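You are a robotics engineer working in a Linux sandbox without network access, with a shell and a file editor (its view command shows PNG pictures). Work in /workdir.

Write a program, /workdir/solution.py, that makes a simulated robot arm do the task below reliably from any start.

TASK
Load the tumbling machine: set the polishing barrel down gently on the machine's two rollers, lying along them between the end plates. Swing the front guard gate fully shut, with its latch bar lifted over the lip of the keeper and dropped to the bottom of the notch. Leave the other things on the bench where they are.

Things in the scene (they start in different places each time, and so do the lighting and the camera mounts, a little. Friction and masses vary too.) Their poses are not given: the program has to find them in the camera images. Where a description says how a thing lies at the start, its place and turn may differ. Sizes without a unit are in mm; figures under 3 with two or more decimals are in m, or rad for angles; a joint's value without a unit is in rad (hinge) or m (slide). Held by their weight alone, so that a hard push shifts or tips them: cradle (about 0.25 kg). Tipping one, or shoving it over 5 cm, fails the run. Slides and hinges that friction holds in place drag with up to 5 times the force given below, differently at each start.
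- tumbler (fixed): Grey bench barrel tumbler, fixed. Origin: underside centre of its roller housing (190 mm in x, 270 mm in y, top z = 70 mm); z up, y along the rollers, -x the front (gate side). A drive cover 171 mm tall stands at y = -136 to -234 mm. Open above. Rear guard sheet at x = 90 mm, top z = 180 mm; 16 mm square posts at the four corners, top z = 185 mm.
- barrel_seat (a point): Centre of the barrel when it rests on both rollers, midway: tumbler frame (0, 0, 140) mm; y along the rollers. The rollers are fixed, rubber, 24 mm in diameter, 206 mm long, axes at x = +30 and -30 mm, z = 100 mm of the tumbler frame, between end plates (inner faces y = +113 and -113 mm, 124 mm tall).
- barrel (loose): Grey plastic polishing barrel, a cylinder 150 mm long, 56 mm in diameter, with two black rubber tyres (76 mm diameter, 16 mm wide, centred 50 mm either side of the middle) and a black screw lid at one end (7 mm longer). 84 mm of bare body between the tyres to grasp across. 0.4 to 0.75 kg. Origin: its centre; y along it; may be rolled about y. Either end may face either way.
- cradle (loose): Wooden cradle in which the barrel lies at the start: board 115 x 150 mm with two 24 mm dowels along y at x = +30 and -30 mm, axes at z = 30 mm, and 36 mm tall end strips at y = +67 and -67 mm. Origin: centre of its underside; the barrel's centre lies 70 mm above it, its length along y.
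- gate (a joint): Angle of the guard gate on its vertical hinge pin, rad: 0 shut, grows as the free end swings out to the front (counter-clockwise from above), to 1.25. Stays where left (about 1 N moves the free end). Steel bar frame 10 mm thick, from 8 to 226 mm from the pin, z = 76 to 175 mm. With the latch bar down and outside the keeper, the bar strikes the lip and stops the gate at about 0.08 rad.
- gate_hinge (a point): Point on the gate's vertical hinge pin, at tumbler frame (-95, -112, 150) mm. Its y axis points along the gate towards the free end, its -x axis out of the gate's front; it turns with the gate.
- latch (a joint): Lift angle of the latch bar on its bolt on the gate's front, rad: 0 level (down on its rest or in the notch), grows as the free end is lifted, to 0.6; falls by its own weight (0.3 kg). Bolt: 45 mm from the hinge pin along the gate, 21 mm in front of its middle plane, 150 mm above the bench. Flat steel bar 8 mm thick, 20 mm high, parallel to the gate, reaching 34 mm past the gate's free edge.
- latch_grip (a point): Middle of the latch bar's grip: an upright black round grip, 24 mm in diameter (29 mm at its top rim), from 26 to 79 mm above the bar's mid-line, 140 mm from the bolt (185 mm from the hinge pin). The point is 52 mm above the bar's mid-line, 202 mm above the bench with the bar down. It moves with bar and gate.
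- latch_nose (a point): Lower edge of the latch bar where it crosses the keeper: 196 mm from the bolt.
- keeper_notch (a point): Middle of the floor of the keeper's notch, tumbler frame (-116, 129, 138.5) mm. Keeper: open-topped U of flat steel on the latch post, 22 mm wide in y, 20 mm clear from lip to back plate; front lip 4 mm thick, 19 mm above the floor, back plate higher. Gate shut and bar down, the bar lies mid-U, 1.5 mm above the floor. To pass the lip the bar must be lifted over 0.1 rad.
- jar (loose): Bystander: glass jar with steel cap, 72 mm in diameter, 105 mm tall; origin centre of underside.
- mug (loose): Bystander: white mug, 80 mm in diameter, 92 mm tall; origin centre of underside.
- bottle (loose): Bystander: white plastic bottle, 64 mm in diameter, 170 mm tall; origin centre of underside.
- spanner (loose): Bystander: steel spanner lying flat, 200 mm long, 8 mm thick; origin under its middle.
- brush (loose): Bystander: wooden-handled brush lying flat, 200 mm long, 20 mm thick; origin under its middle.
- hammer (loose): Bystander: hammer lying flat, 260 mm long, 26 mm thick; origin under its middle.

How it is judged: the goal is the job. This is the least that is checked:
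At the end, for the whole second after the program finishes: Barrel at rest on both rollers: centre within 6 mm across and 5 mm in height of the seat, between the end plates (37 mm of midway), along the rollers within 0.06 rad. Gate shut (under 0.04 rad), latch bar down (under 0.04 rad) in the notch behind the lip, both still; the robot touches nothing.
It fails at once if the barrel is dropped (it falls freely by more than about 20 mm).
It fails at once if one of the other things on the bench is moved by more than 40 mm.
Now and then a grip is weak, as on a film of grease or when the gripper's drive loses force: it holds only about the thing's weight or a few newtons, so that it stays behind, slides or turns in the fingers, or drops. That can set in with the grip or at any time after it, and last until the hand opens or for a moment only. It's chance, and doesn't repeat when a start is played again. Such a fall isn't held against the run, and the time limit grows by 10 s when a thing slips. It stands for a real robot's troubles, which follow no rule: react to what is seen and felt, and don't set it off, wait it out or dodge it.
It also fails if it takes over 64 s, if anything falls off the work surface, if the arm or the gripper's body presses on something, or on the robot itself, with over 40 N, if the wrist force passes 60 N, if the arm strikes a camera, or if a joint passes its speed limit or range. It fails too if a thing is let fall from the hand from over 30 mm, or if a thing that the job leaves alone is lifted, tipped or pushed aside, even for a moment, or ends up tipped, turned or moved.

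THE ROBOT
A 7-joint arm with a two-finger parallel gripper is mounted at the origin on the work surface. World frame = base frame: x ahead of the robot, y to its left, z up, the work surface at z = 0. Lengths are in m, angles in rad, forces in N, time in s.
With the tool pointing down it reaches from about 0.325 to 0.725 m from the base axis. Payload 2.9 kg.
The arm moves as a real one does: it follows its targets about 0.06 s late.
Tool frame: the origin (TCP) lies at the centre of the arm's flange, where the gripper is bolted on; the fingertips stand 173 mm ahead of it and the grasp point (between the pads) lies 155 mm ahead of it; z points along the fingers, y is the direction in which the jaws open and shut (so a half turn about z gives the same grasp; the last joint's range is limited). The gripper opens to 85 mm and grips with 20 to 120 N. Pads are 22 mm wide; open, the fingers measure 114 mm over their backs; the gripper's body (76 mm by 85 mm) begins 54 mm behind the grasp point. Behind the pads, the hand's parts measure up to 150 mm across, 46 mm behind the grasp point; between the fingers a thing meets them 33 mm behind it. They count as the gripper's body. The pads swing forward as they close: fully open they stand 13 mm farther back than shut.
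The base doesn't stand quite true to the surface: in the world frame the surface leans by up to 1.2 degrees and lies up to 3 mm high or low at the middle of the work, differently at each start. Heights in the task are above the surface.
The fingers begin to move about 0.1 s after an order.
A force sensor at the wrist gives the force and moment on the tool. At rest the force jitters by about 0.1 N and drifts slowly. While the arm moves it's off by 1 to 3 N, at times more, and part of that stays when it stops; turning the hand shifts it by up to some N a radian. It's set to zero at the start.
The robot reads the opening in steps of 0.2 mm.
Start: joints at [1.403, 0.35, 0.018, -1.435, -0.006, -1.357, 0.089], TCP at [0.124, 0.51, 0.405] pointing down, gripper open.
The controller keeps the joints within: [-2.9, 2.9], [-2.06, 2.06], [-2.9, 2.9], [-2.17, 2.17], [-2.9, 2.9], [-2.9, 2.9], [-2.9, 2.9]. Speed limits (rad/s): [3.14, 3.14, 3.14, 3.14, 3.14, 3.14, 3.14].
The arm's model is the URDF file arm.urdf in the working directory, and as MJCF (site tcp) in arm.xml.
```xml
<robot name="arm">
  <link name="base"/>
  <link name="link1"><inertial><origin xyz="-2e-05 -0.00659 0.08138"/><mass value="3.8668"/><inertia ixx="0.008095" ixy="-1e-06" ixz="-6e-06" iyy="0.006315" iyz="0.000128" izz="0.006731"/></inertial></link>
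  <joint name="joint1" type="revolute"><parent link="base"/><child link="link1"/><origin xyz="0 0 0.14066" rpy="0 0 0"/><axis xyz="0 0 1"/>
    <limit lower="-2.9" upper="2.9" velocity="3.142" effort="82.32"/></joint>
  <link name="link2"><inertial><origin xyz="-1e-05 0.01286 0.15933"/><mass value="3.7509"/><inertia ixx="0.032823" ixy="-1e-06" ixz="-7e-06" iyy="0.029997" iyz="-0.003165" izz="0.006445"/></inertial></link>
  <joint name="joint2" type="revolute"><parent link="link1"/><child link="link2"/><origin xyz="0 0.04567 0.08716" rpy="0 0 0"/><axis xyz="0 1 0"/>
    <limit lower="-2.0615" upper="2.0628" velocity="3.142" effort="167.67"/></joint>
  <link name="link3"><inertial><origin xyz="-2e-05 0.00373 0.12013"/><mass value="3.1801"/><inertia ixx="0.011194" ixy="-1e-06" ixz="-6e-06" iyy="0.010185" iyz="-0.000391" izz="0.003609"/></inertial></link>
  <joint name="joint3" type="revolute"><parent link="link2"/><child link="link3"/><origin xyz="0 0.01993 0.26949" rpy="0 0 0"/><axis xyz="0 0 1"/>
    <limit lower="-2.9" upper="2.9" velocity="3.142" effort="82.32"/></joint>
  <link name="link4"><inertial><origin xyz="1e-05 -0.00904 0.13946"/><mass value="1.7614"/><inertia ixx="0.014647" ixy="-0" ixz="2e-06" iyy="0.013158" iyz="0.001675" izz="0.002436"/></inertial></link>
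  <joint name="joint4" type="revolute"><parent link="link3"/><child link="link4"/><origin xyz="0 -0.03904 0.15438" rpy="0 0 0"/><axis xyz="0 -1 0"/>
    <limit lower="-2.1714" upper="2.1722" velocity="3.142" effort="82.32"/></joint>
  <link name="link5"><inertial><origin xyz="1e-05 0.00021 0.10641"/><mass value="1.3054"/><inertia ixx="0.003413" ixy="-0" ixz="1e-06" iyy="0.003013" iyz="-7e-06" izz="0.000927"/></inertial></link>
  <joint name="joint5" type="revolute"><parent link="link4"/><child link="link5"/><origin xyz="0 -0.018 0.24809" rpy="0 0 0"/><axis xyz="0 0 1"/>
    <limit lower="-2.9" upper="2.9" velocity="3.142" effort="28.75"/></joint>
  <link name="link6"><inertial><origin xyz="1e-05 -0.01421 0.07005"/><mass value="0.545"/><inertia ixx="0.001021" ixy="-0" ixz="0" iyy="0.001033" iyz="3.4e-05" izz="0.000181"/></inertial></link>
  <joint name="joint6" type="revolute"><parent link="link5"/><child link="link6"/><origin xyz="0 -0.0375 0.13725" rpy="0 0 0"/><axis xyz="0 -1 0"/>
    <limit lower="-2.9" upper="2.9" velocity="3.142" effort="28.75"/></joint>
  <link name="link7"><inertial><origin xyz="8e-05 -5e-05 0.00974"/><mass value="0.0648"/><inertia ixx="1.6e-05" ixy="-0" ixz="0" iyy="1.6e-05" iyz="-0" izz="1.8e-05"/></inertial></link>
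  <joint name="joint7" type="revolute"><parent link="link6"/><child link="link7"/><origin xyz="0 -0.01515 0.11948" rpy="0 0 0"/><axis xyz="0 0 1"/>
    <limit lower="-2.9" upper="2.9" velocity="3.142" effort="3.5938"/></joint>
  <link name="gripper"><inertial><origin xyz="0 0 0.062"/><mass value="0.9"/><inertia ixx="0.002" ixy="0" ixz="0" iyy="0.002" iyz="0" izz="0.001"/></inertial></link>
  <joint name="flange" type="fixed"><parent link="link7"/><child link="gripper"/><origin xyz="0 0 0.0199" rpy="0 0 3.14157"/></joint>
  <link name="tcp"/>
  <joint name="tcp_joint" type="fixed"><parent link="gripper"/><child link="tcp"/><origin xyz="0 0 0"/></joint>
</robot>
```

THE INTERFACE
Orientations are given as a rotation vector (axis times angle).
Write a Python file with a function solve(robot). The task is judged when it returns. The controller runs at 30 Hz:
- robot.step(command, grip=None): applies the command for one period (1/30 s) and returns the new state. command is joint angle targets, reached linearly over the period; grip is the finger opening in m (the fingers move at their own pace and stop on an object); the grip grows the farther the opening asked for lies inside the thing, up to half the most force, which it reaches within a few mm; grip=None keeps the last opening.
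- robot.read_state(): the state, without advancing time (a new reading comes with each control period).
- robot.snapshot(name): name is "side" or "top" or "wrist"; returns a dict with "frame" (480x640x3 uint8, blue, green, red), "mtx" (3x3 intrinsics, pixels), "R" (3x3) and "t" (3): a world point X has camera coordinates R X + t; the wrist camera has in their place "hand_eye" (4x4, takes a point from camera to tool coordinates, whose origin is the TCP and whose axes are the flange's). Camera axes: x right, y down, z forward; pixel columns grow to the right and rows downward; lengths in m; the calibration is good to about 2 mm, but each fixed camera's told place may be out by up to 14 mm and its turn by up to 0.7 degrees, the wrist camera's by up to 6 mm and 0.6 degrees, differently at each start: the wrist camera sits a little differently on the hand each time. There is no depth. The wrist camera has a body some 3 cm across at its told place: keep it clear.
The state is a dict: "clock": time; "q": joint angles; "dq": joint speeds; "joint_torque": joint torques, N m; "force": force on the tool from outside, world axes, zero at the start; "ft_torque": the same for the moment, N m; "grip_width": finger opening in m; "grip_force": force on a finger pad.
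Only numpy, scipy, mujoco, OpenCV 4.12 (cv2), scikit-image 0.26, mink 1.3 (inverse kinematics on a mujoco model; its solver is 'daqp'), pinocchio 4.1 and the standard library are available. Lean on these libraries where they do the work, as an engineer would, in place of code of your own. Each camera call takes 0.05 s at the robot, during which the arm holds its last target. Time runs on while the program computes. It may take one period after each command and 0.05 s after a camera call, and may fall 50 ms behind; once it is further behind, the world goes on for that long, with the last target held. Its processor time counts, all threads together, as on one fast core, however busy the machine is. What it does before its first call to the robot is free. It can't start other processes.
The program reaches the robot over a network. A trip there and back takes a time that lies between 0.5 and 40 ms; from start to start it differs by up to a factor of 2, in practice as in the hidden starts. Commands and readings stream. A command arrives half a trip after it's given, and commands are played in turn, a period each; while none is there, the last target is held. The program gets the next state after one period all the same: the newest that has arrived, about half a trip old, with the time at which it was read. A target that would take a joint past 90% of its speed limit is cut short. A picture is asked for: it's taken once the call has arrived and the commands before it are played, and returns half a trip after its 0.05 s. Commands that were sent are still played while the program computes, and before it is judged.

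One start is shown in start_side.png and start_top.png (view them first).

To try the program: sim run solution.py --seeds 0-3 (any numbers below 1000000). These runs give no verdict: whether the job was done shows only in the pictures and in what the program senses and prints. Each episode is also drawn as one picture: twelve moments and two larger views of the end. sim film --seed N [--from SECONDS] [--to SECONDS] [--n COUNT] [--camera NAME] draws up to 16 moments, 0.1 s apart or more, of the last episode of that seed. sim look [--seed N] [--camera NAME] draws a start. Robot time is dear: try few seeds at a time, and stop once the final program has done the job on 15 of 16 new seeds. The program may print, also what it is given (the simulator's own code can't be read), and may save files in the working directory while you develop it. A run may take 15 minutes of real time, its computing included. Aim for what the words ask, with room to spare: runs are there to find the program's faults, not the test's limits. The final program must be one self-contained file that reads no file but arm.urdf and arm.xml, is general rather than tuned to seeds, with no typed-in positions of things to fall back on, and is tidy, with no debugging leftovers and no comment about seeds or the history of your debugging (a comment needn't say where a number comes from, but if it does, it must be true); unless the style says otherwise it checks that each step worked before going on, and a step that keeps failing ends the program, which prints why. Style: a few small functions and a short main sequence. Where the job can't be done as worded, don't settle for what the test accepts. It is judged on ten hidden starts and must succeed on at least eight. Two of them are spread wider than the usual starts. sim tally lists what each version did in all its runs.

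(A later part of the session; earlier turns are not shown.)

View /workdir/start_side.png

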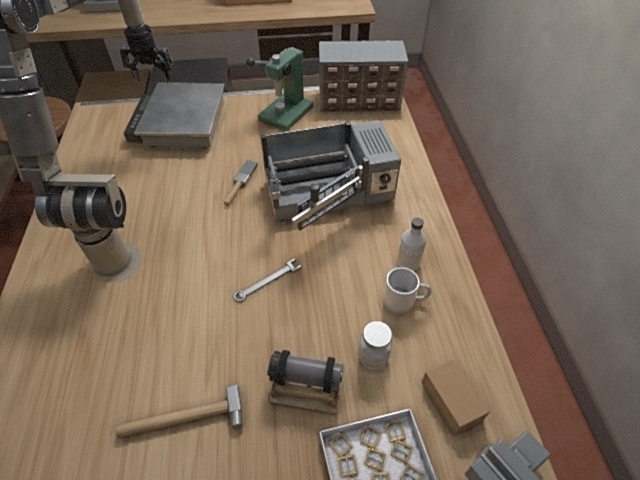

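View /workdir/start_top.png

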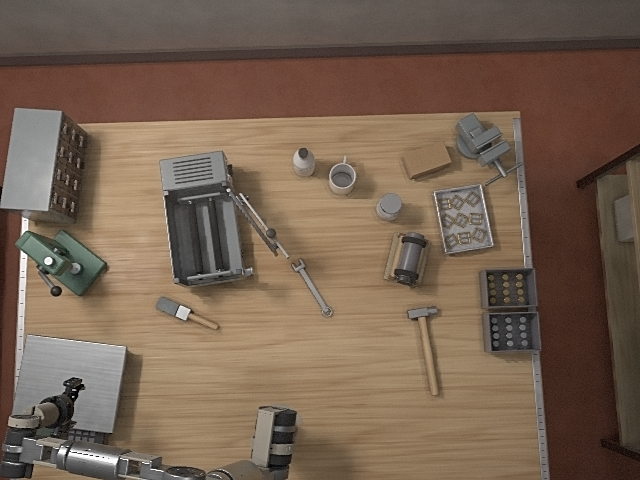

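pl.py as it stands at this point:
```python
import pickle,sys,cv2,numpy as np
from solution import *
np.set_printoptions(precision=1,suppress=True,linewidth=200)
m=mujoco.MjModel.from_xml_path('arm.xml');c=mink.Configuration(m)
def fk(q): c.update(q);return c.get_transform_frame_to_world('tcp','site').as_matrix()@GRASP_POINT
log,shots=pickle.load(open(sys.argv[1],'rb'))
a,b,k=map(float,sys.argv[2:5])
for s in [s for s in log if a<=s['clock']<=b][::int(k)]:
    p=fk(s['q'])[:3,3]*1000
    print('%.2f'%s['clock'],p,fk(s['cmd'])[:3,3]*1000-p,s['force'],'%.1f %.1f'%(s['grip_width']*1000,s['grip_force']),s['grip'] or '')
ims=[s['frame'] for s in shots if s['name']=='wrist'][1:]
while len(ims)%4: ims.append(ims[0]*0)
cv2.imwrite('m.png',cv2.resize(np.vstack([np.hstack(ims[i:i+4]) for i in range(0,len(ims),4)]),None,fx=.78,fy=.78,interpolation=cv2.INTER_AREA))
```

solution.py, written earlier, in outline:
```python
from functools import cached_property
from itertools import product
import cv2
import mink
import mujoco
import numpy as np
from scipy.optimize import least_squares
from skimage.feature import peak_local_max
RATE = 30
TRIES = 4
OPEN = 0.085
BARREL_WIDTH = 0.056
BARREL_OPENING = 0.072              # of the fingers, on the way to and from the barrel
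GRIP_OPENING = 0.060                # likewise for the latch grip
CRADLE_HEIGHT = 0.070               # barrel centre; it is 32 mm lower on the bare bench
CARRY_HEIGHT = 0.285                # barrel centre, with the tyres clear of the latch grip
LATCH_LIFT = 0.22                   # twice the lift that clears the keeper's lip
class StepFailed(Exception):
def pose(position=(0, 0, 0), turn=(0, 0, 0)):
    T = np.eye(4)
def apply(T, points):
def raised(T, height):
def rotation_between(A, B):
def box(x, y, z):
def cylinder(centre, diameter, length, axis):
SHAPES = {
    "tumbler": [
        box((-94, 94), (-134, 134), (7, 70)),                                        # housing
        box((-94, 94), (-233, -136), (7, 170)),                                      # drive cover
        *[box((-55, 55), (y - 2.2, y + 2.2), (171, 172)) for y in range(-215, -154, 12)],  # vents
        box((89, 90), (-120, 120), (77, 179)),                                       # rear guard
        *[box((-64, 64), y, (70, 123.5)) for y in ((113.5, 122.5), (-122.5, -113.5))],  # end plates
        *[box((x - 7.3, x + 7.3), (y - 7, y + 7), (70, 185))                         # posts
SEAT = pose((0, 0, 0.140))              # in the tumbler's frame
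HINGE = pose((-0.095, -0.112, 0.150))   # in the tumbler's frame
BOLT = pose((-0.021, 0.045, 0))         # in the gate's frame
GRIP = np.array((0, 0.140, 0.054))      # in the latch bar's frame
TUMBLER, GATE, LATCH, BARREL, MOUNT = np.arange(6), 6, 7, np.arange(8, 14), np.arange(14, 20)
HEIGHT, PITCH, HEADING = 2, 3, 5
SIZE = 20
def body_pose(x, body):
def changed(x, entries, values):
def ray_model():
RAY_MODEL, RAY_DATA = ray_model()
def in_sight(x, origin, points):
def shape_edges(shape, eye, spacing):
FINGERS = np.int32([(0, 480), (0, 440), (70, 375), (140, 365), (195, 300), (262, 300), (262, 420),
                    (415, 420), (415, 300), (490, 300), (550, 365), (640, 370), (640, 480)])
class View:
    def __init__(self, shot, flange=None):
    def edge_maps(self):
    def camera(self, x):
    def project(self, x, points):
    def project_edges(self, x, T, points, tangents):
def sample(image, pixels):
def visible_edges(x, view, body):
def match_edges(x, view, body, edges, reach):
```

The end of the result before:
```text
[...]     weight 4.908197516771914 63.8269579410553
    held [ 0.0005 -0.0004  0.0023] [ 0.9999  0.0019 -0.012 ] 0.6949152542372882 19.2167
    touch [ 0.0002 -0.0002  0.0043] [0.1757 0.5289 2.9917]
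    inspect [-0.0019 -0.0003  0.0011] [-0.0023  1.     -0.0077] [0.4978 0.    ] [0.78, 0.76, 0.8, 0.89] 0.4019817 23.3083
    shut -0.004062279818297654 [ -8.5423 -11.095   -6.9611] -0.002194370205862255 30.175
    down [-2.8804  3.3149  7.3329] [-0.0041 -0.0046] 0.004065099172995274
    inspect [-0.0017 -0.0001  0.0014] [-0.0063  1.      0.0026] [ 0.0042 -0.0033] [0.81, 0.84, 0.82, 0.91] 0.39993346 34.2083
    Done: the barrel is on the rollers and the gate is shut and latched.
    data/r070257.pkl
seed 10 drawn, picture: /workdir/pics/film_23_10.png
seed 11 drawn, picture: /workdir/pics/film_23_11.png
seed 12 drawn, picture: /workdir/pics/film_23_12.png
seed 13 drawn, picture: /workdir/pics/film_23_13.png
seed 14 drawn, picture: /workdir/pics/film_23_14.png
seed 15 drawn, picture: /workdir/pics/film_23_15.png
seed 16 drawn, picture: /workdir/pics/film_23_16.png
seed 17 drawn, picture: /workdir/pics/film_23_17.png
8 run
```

```bash
cd /workdir; python pl.py data/r965400.pkl 26.4 34 3;python pl.py data/r489022.pkl 30 34 3; python pl.py data/r846923.pkl 13.3 15.3 3
cat > rp.py <<'E'
import pickle,glob,time,sys
from solution import *
np.set_printoptions(precision=4,suppress=True,linewidth=200,legacy='1.25')
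m=mujoco.MjModel.from_xml_path('arm.xml');c=mink.Configuration(m)
def fk(q): c.update(q);return c.get_transform_frame_to_world('tcp','site').as_matrix()
class A:
    state={'clock':0}
    def __init__(s,V): s.V=list(V)
    def look_at(s,*a,**k): s.v=s.V.pop(0);return s.v
    look=look_at
    def hand(s): return s.v.T@GRASP_POINT
def load(f):
    V=[]
    for s in pickle.load(open(f,'rb'))[1][1:]:
        T=fk(s['state']['q']);v=View(s,T if s['name']=='wrist' else None);v.T=T;v.st=s['state'];V.append(v)
    return V
def draw(x,v,bodies=SHAPES,k=1.5):
    im=cv2.resize((255*(v.frame/255.)**.75).astype(np.uint8),None,fx=k,fy=k,interpolation=cv2.INTER_CUBIC)
    for b in bodies:
        p,n=v.project_edges(x,body_pose(x,b),*visible_edges(x,v,b))
        for a,m in zip((p+.5)*k-.5,n):
            t=m[::-1]*(1,-1)*1.5
            cv2.line(im,tuple(((a-t)*16).astype(int)),tuple(((a+t)*16).astype(int)),(0,0,255),1,cv2.LINE_AA,4)
    return im
def grid(ims,c,f='m.png'):
    ims=list(ims)
    while len(ims)%c: ims.append(ims[0]*0)
    cv2.imwrite(f,np.vstack([np.hstack(ims[i:i+c]) for i in range(0,len(ims),c)]))
E
python - <<'E'
from rp import *
V=load('data/r191540.pkl');x0=spot_tumbler(V[0]);print(x0[:7]);x=measure_tumbler(A(V[1:4]),x0)
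grid([draw(x,v) for v in V[1:4]]+[draw(x,V[-1])],2)
for i in range(4):
    x=fit(x,V[1:4],['tumbler','gate','latch'],spreads(TUMBLER_FREE,GATE_FREE,MOUNT_FREE),(6,6,4,3,2),x0);print(x[:7],x[MOUNT],[agreement(x,[v],'tumbler') for v in V[1:4]])
E
```

View /workdir/m.png

```text
26.42 [606.4 -62.6 206.5] [-0.   0.  -0.2] [ 0.6 -0.1  0.1] 60.1 0.0 
26.52 [606.4 -62.7 206.5] [-0.1  0.1 -0.2] [0.6 0.1 0.1] 60.1 0.0 
26.62 [606.4 -62.7 206.6] [-0.1  0.1 -0.2] [ 0.6 -0.1 -0.1] 60.1 0.0 
26.72 [606.4 -62.7 206.6] [-0.1  0.1 -0.2] [ 0.5 -0.  -0. ] 56.4 0.0 
26.82 [606.4 -62.7 206.6] [-0.1  0.1 -0.2] [0.6 0.2 0.1] 41.7 0.0 
26.92 [606.4 -62.7 206.7] [-0.   0.2 -0.3] [ 0.4 -0.2  3.9] 27.3 55.0 
27.02 [606.4 -62.7 206.7] [-0.1  0.2 -0.3] [ 0.2 -0.   2.4] 27.3 60.2 
27.12 [606.4 -62.7 206.7] [0.1 0.3 0. ] [0.4 0.4 3.8] 27.3 60.3 
27.22 [606.3 -62.8 206.6] [0.8 0.8 2.1] [1.2 1.9 5.2] 27.3 60.3 
27.32 [606.2 -62.9 207.3] [2.3 2.  5.5] [ 2.   0.5 -3.3] 27.3 60.2 
27.42 [607.6 -61.8 211.7] [2.9 2.6 6.6] [ 0.3  0.8 -2.7] 27.3 60.2 
27.52 [609.7 -60.2 217.7] [3.3 3.  6.7] [-1.   0.2 -0.9] 27.3 60.2 
27.62 [612.  -58.4 223.5] [3.4 3.1 6.1] [-1.3 -0.7 -0.6] 27.3 60.2 
27.72 [614.  -56.8 228.2] [3.2 3.  5.2] [-1.9 -0.7 -0. ] 27.3 60.2 
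27.82 [615.4 -55.8 231.1] [2.8 2.7 4.1] [-1.6 -1.1  0.4] 27.3 60.2 
27.92 [616.5 -54.9 233.1] [1.9 2.  2.4] [-1.6 -1.4 -0.1] 27.3 60.2 
28.02 [617.1 -54.4 234.1] [1.1 1.6 1.4] [-1.8 -0.8 -0.2] 27.3 60.2 
28.12 [617.1 -54.4 234.1] [0.2 2.3 1.4] [-1.7 -1.  -0.5] 27.3 60.2 
28.22 [617.1 -54.3 234.2] [-1.6  4.   1.4] [-1.7 -1.6  0. ] 27.3 60.2 
28.32 [615.2 -53.3 233.4] [-2.7  6.1  2.2] [-2.5 -1.1 -0.4] 27.3 60.2 
28.42 [611.3 -49.2 233.7] [-3.   6.4  2. ] [-3.3 -2.2  1.3] 27.3 60.2 
28.52 [606.7 -43.9 234.2] [-3.5  6.8  1.6] [-2.5 -2.3  1.7] 27.3 60.2 
28.62 [601.4 -37.6 234.5] [-3.6  7.2  1.5] [-3.3 -2.3  1.5] 27.3 60.2 
28.72 [595.9 -30.4 234.8] [-3.6  7.5  1.4] [-4.  -2.1  1.6] 27.3 60.2 
28.82 [590.7 -22.6 235.1] [-3.4  7.4  1.3] [-4.  -2.2  2.1] 27.3 60.2 
28.92 [585.9 -14.8 235.4] [-3.   7.1  1.2] [-4.1 -2.   2.6] 27.3 60.2 
29.02 [581.9  -7.4 235.6] [-2.5  6.5  1.2] [-4.1 -1.6  1.3] 27.3 60.2 
29.12 [578.8  -1.1 235.7] [-2.   5.6  1.1] [-4.  -1.9  1.2] 27.3 60.2 
29.22 [576.6   4.1 235.9] [-1.5  4.5  1.1] [-4.4 -1.8  1.8] 27.3 60.2 
29.32 [574.9   8.1 236. ] [-0.9  2.9  1.1] [-2.5 -1.   0.2] 27.3 60.2 
29.42 [573.9  10.7 236.1] [-0.3  1.3  1. ] [-1.2 -1.3 -0.5] 27.3 60.2 
29.52 [573.9  11.5 236.4] [-0.3  0.7  0.7] [-0.6 -1.3 -0.6] 27.3 60.2 
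29.62 [573.9  11.7 236.5] [-1.   2.2  0.6] [-0.7 -1.7 -0.9] 27.3 60.2 
29.72 [573.1  14.2 236.8] [-0.9  1.5  0.4] [-1.  -1.6 -1. ] 27.3 60.2 
29.82 [572.6  16.2 236.9] [-0.9  1.3  0.2] [-0.6 -1.6 -0.8] 27.3 60.2 
29.92 [571.9  18.2 237. ] [-0.9  1.1  0.2] [-0.9 -1.7 -1.2] 27.3 60.2 
30.02 [571.3  20.2 237. ] [-0.8  1.   0.1] [-1.1 -2.1 -0.7] 27.3 60.2 
30.12 [570.7  22.1 237.1] [-0.8  0.9  0.1] [-0.5 -2.2 -0.9] 27.3 60.2 
30.22 [570.1  23.9 237.1] [-0.8  1.   0.1] [ 0.1 -2.1 -1.5] 27.3 60.2 
30.32 [569.6  25.7 237.1] [-0.7  0.9  0.1] [ 0.3 -2.  -1.3] 27.3 60.2 
30.42 [569.   27.6 237.1] [-0.6  0.9  0.2] [-0.  -1.8 -2. ] 27.3 60.2 
30.52 [568.5  29.5 237.1] [-0.6  0.9  0.2] [ 0.4 -1.8 -1.7] 27.3 60.2 
30.62 [568.   31.3 237.1] [-0.6  0.8  0.2] [ 0.8 -1.7 -2.3] 27.3 60.2 
30.72 [567.7  32.6 237.1] [-0.7  1.5  0.1] [ 2.  -2.6 -2.9] 27.3 60.2 
30.82 [567.6  32.6 237.1] [-1.   3.3  0.1] [ 4.4 -4.5 -4.5] 27.3 60.2 
30.92 [567.5  32.7 237.1] [-1.   5.1  0. ] [ 5.8 -6.7 -5.9] 27.3 60.2 
31.02 [567.5  32.7 237. ] [-0.9  6.9 -0.2] [ 7.9 -7.9 -7.2] 27.3 60.2 
31.12 [567.4  32.8 237. ] [-0.7  8.8 -0.6] [ 9.  -8.2 -8.3] 27.3 60.2 
31.22 [567.5  32.8 237.1] [-0.6  9.3 -0.7] [ 9.5 -9.2 -9. ] 27.3 60.2 
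31.32 [567.5  32.8 237.1] [-0.1  9.  -1. ] [ 9.6 -9.2 -8.7] 27.3 60.3 
31.42 [567.5  32.8 237.1] [ 1.1  6.3 -1.5] [ 9.8 -9.3 -8.7] 27.3 60.3 
31.52 [567.5  32.7 237. ] [ 2.5  2.5 -2. ] [ 7.2 -6.6 -7.8] 27.3 60.2 
31.62 [568.1  32.7 237.6] [ 2.5  0.7 -2.7] [ 2.1 -4.6 -2.8] 27.3 60.3 
31.72 [568.2  32.6 237.7] [ 2.4  0.7 -2.8] [ 1.8 -4.5 -2.9] 27.3 60.3 
31.82 [568.2  32.6 237.7] [ 2.2  0.7 -3.2] [ 1.7 -4.5 -2.9] 27.3 60.3 
31.92 [567.6  32.6 236.8] [ 2.1  0.7 -3.3] [-2.1 -4.4  1.5] 27.3 60.3 
32.02 [565.5  32.3 233.9] [ 2.8  0.8 -2.2] [-5.6 -3.8  3.6] 27.3 60.4 
32.12 [564.   32.2 231.6] [ 2.2  0.7 -2.3] [-5.2 -2.9  3.1] 27.3 60.4 
32.22 [562.1  32.  228.5] [ 1.8  0.7 -2.5] [-3.9 -3.5  2. ] 27.3 60.4 
32.32 [560.1  31.8 224.8] [ 1.6  0.6 -2.6] [-3.1 -3.1  1.3] 27.3 60.4 
32.42 [557.9  31.6 220.8] [ 1.6  0.6 -2.5] [-2.6 -2.6  0.8] 27.3 60.3 
32.52 [555.9  31.5 216.8] [ 1.7  0.6 -2.3] [-2.3 -3.   0.4] 27.3 60.3 
32.62 [554.2  31.3 213. ] [ 1.9  0.6 -2. ] [-2.6 -2.8 -0. ] 27.3 60.3 
32.72 [552.9  31.2 209.9] [ 2.1  0.6 -1.5] [-1.9 -2.  -0.7] 27.3 60.3 
32.82 [552.3  31.2 208.1] [ 2.   0.6 -1.5] [-3.4 -1.8  4.1] 27.3 60.4 
32.92 [552.5  31.2 208. ] [ 1.4  0.5 -2. ] [-3.5 -1.6  7. ] 27.3 60.5 0.06
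33.02 [553.   31.9 207.5] [ 0.9 -0.2 -1.5] [ 1.8 -2.4  0.4] 30.8 0.0 0.06
33.12 [553.5  35.6 207.1] [ 0.4 -3.9 -1.1] [1.  0.3 0.6] 45.4 0.0 0.06
33.22 [553.4  38.5 207.2] [ 0.4 -6.8 -1.2] [0.9 1.9 0.7] 59.2 0.0 0.06
33.32 [553.4  35.3 207.1] [ 0.5 -3.6 -1.2] [0.7 0.4 0.6] 59.9 0.0 0.06
33.42 [553.5  34.1 207.1] [ 0.4 -2.5 -0.3] [0.6 0.2 0.3] 59.9 0.0 
33.52 [552.7  34.1 207.6] [ 1.2 -2.4  9. ] [ 0.7  0.7 -1. ] 59.9 0.0 
33.62 [551.7  33.1 220.6] [ 2.2 -1.6 16.7] [ 0.7 -0.  -0.4] 59.9 0.0 
33.72 [552.7  32.8 244.4] [ 1.4 -1.4 17.1] [ 1.2  0.3 -0.1] 59.9 0.0 
33.82 [553.5  32.4 267. ] [ 0.7 -1.  12. ] [ 1.3 -0.1  0.6] 59.9 0.0 
33.92 [553.9  32.5 279.6] [ 0.4 -1.1  5.3] [1.1 0.1 0.8] 60.1 0.0 
30.02 [501.5  90.7 234.6] [-0.1  1.5  0.4] [ 5.1 -1.3 -6.1] 27.3 60.6 
30.12 [501.3  92.4 234.5] [0.4 1.6 0.2] [ 5.2 -1.  -6.1] 27.3 60.5 
30.23 [501.2  94.2 234.3] [0.9 1.7 0.1] [ 5.3 -0.8 -6.4] 27.3 60.5 
30.32 [501.1  95.9 234.2] [ 1.5  1.8 -0.1] [ 5.9 -1.1 -6.6] 27.3 60.5 
30.43 [501.1  97.6 234.2] [ 1.9  1.9 -0.4] [ 5.7 -1.2 -6.7] 27.3 60.5 
30.52 [501.5  99.3 234.7] [ 1.9  2.1 -1.2] [ 5.4 -0.9 -6.5] 27.3 60.5 
30.62 [501.9 101.  235.1] [ 2.   2.1 -1.8] [ 5.2 -1.1 -6.6] 27.3 60.5 
30.73 [502.1 102.  235.3] [ 2.2  2.9 -2.2] [ 1.4 -1.7 -3.5] 27.3 60.6 
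30.82 [502.2 102.1 235.3] [ 2.2  4.7 -2.3] [-0.9 -3.6 -2. ] 27.3 60.6 
30.93 [502.1 102.2 235.1] [ 2.4  6.5 -2.1] [-5.9 -4.8  2. ] 27.3 60.7 
31.02 [502.1 102.3 235. ] [ 2.4  8.2 -2. ] [-6.1 -8.7  2. ] 27.3 60.7 
31.12 [502.1 102.4 235. ] [ 2.4  8.8 -2. ] [ -6.8 -10.9   2.2] 27.3 60.8 
31.23 [502.1 102.4 235. ] [ 2.3  8.5 -1.9] [ -6.4 -11.1   2.1] 27.3 60.8 
31.32 [502.1 102.3 235.1] [ 2.   5.8 -1.8] [ -5.8 -10.7   1.6] 27.3 60.7 
31.43 [502.  102.2 235.1] [ 1.7  2.  -1.7] [-5.9 -5.8  2. ] 27.3 60.7 
31.52 [502.  102.1 235. ] [ 1.5  0.3 -1.6] [-5.8 -3.   2.1] 27.3 60.7 
31.62 [502.  102.1 235. ] [ 1.3  0.3 -1.5] [-5.5 -2.6  1.8] 27.3 60.7 
31.73 [502.  102.1 235. ] [ 0.9  0.4 -1.7] [-5.5 -2.4  2.2] 27.3 60.7 
31.82 [500.8 102.2 233.4] [ 1.3  0.3 -1.1] [-6.4 -3.   3.3] 27.3 60.7 
31.93 [499.7 102.4 231.7] [ 1.   0.4 -1.1] [-6.2 -3.1  3.3] 27.3 60.7 
32.02 [498.3 102.6 229.4] [ 0.5  0.5 -1.4] [-5.5 -2.4  2.4] 27.3 60.8 
32.12 [496.5 102.8 226.3] [ 0.1  0.5 -1.7] [-4.5 -2.6  1.7] 27.3 60.7 
32.23 [494.5 103.1 222.6] [-0.   0.5 -1.9] [-4.4 -3.5  1.3] 27.3 60.7 
32.33 [492.4 103.4 218.6] [-0.   0.5 -2. ] [-4.1 -3.1  0.8] 27.3 60.7 
32.42 [490.5 103.6 214.5] [ 0.1  0.5 -1.8] [-3.6 -2.6  0.3] 27.3 60.7 
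32.52 [488.8 103.9 210.6] [ 0.4  0.4 -1.5] [-3.  -2.7 -0.6] 27.3 60.7 
32.62 [487.5 104.1 207.4] [ 0.6  0.4 -1. ] [-3.  -2.2 -0.3] 27.3 60.7 
32.73 [486.9 104.2 205.5] [ 0.6  0.4 -0.9] [-4.2 -1.8  4.6] 27.3 60.8 
32.83 [487.  104.2 205.4] [ 0.   0.4 -1.4] [-3.3 -2.5  6.7] 27.3 60.9 0.06
32.92 [487.5 104.6 205. ] [-0.4 -0.1 -1.1] [-0.2  2.2 -0.4] 30.8 0.0 0.06
33.02 [487.6 109.5 204.3] [-0.5 -4.9 -0.4] [-0.6  2.8  0.3] 45.4 0.0 0.06
33.12 [486.9 112.7 204.1] [ 0.1 -8.1 -0.1] [0.5 0.9 0.3] 59.4 0.0 0.06
33.23 [486.8 112.1 203.8] [ 0.3 -7.5  0.1] [0.3 0.6 0.2] 59.9 0.0 0.06
33.33 [487.3 109.3 203.8] [-0.3 -4.7  2.6] [ 0.7  0.9 -0. ] 59.9 0.0 
33.42 [484.  104.2 207.7] [ 2.7  0.6 11.2] [ 0.  -0.  -1.4] 59.9 0.0 
33.52 [483.7 105.3 225.2] [ 2.6 -0.2 15.3] [ 0.2  1.  -0.8] 59.9 0.0 
33.62 [483.7 106.3 248.9] [ 2.1 -0.8 14.7] [ 0.5  0.7 -0.6] 59.9 0.0 
33.73 [484.1 105.6 269.9] [1.5 0.  9.7] [0.5 1.1 1.4] 59.9 0.0 
33.83 [484.5 104.5 281.3] [1.  1.2 3.6] [0.3 0.2 1.2] 60.1 0.0 
33.92 [484.5 105.1 283.4] [0.9 0.4 1.6] [0.2 0.6 0.1] 60.1 0.0 0.085
13.30 [ 502.2 -342.3   81.2] [ 0.1 -0.1 -1.1] [-1.3  1.1 -0.6] 72.0 0.0 
13.40 [ 502.3 -342.3   79.5] [-0.  -0.1 -0.2] [-1.3  1.3  0.1] 72.0 0.0 
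13.50 [ 502.4 -342.4   79.4] [-0.1 -0.  -0.1] [-1.1  1.3  0.1] 72.0 0.0 
13.60 [ 502.4 -342.4   79.4] [-0.1 -0.  -0.1] [-1.   1.2  0.2] 72.0 0.0 0.03
13.70 [ 502.4 -342.4   79.4] [-0.1 -0.  -0.1] [-1.1  1.2  0.2] 68.5 0.0 0.03
13.80 [ 502.5 -341.9   79.8] [-0.3 -0.6 -0.5] [0.3 3.6 8.2] 54.3 55.5 0.03
13.90 [ 502.6 -341.8   79.9] [-0.3 -0.6 -0.6] [-0.4  2.3 10.6] 54.3 65.1 0.03
14.00 [ 502.6 -341.8   79.9] [-0.3 -0.6 -0. ] [-1.4  0.8  7.5] 54.3 64.8 
14.10 [ 502.5 -341.8   79.2] [-0.3 -0.6  2.2] [-1.   1.3  0.1] 55.5 13.9 0.072
14.20 [ 502.4 -341.8   79.4] [-0.2 -0.6  2. ] [-0.9  1.3  0.1] 59.2 0.0 0.072
14.30 [ 501.7 -342.2   79.4] [ 0.5 -0.3  2. ] [-1.2  1.3 -0.2] 71.5 0.0 0.072
14.40 [ 501.7 -341.8   79.4] [ 0.5 -0.6  2. ] [-1.3  1.3 -0.2] 72.0 0.0 0.072
14.50 [ 501.3 -341.9   79.4] [ 1.  -0.5  3.1] [-1.2  1.3 -0.2] 72.0 0.0 
14.60 [ 499.9 -340.8   80.4] [ 2.4 -1.6  8.8] [-1.6  1.4 -1.6] 72.0 0.0 
14.70 [ 500.4 -341.2   91.5] [ 2.  -1.2 12.5] [-1.1  1.2 -1.2] 72.0 0.0 
14.80 [ 501.1 -341.8  111.5] [ 1.5 -0.7 15.5] [-1.   0.9 -1.8] 72.0 0.0 
14.90 [ 501.5 -341.9  138.1] [ 1.3 -0.7 18.2] [-1.6  1.6 -0.6] 72.0 0.0 
15.00 [ 502.2 -342.3  169.5] [ 0.9 -0.5 19.2] [-1.   1.7 -0.8] 72.0 0.0 
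15.10 [ 502.6 -342.7  202.3] [ 0.7 -0.1 18. ] [-1.4  1.6  0.2] 72.0 0.0 
15.20 [ 503.  -343.   232.7] [ 0.5  0.1 15.1] [-1.9  1.2  1.2] 72.0 0.0 
15.30 [ 503.2 -343.   257.3] [ 0.4  0.1 10.9] [-0.8  2.   0.6] 72.0 0.0 
[0.5888 0.2167 0.     0.     0.     1.7453 0.86  ]
tumbler [ 0.5869  0.2085  0.0052  0.0175 -0.0139  1.7315  0.868 ] [ 0.0022 -0.0028 -0.0014 -0.0024 -0.0046 -0.0036] [0.67, 0.66, 0.76]
[ 0.5869  0.2086  0.0047  0.0178 -0.0152  1.7314  0.8664] [ 0.0021 -0.0026 -0.0008 -0.0016 -0.0045 -0.0033] [0.8952879581151832, 0.6186943620178041, 0.46887966804979253]
[ 0.5869  0.2085  0.0047  0.0176 -0.0153  1.7314  0.8663] [ 0.0022 -0.0024 -0.0007 -0.001  -0.0045 -0.0036] [0.9003496503496503, 0.6112759643916914, 0.470954356846473]
[ 0.5869  0.2086  0.0048  0.0177 -0.0155  1.7313  0.8664] [ 0.0022 -0.0024 -0.0008 -0.0013 -0.0047 -0.0034] [0.9003496503496503, 0.6097922848664689, 0.47925311203319504]
[ 0.5869  0.2086  0.0047  0.0178 -0.0153  1.7313  0.8661] [ 0.0023 -0.0025 -0.0007 -0.0011 -0.0047 -0.0034] [0.8968531468531469, 0.612759643916914, 0.48132780082987553]
```

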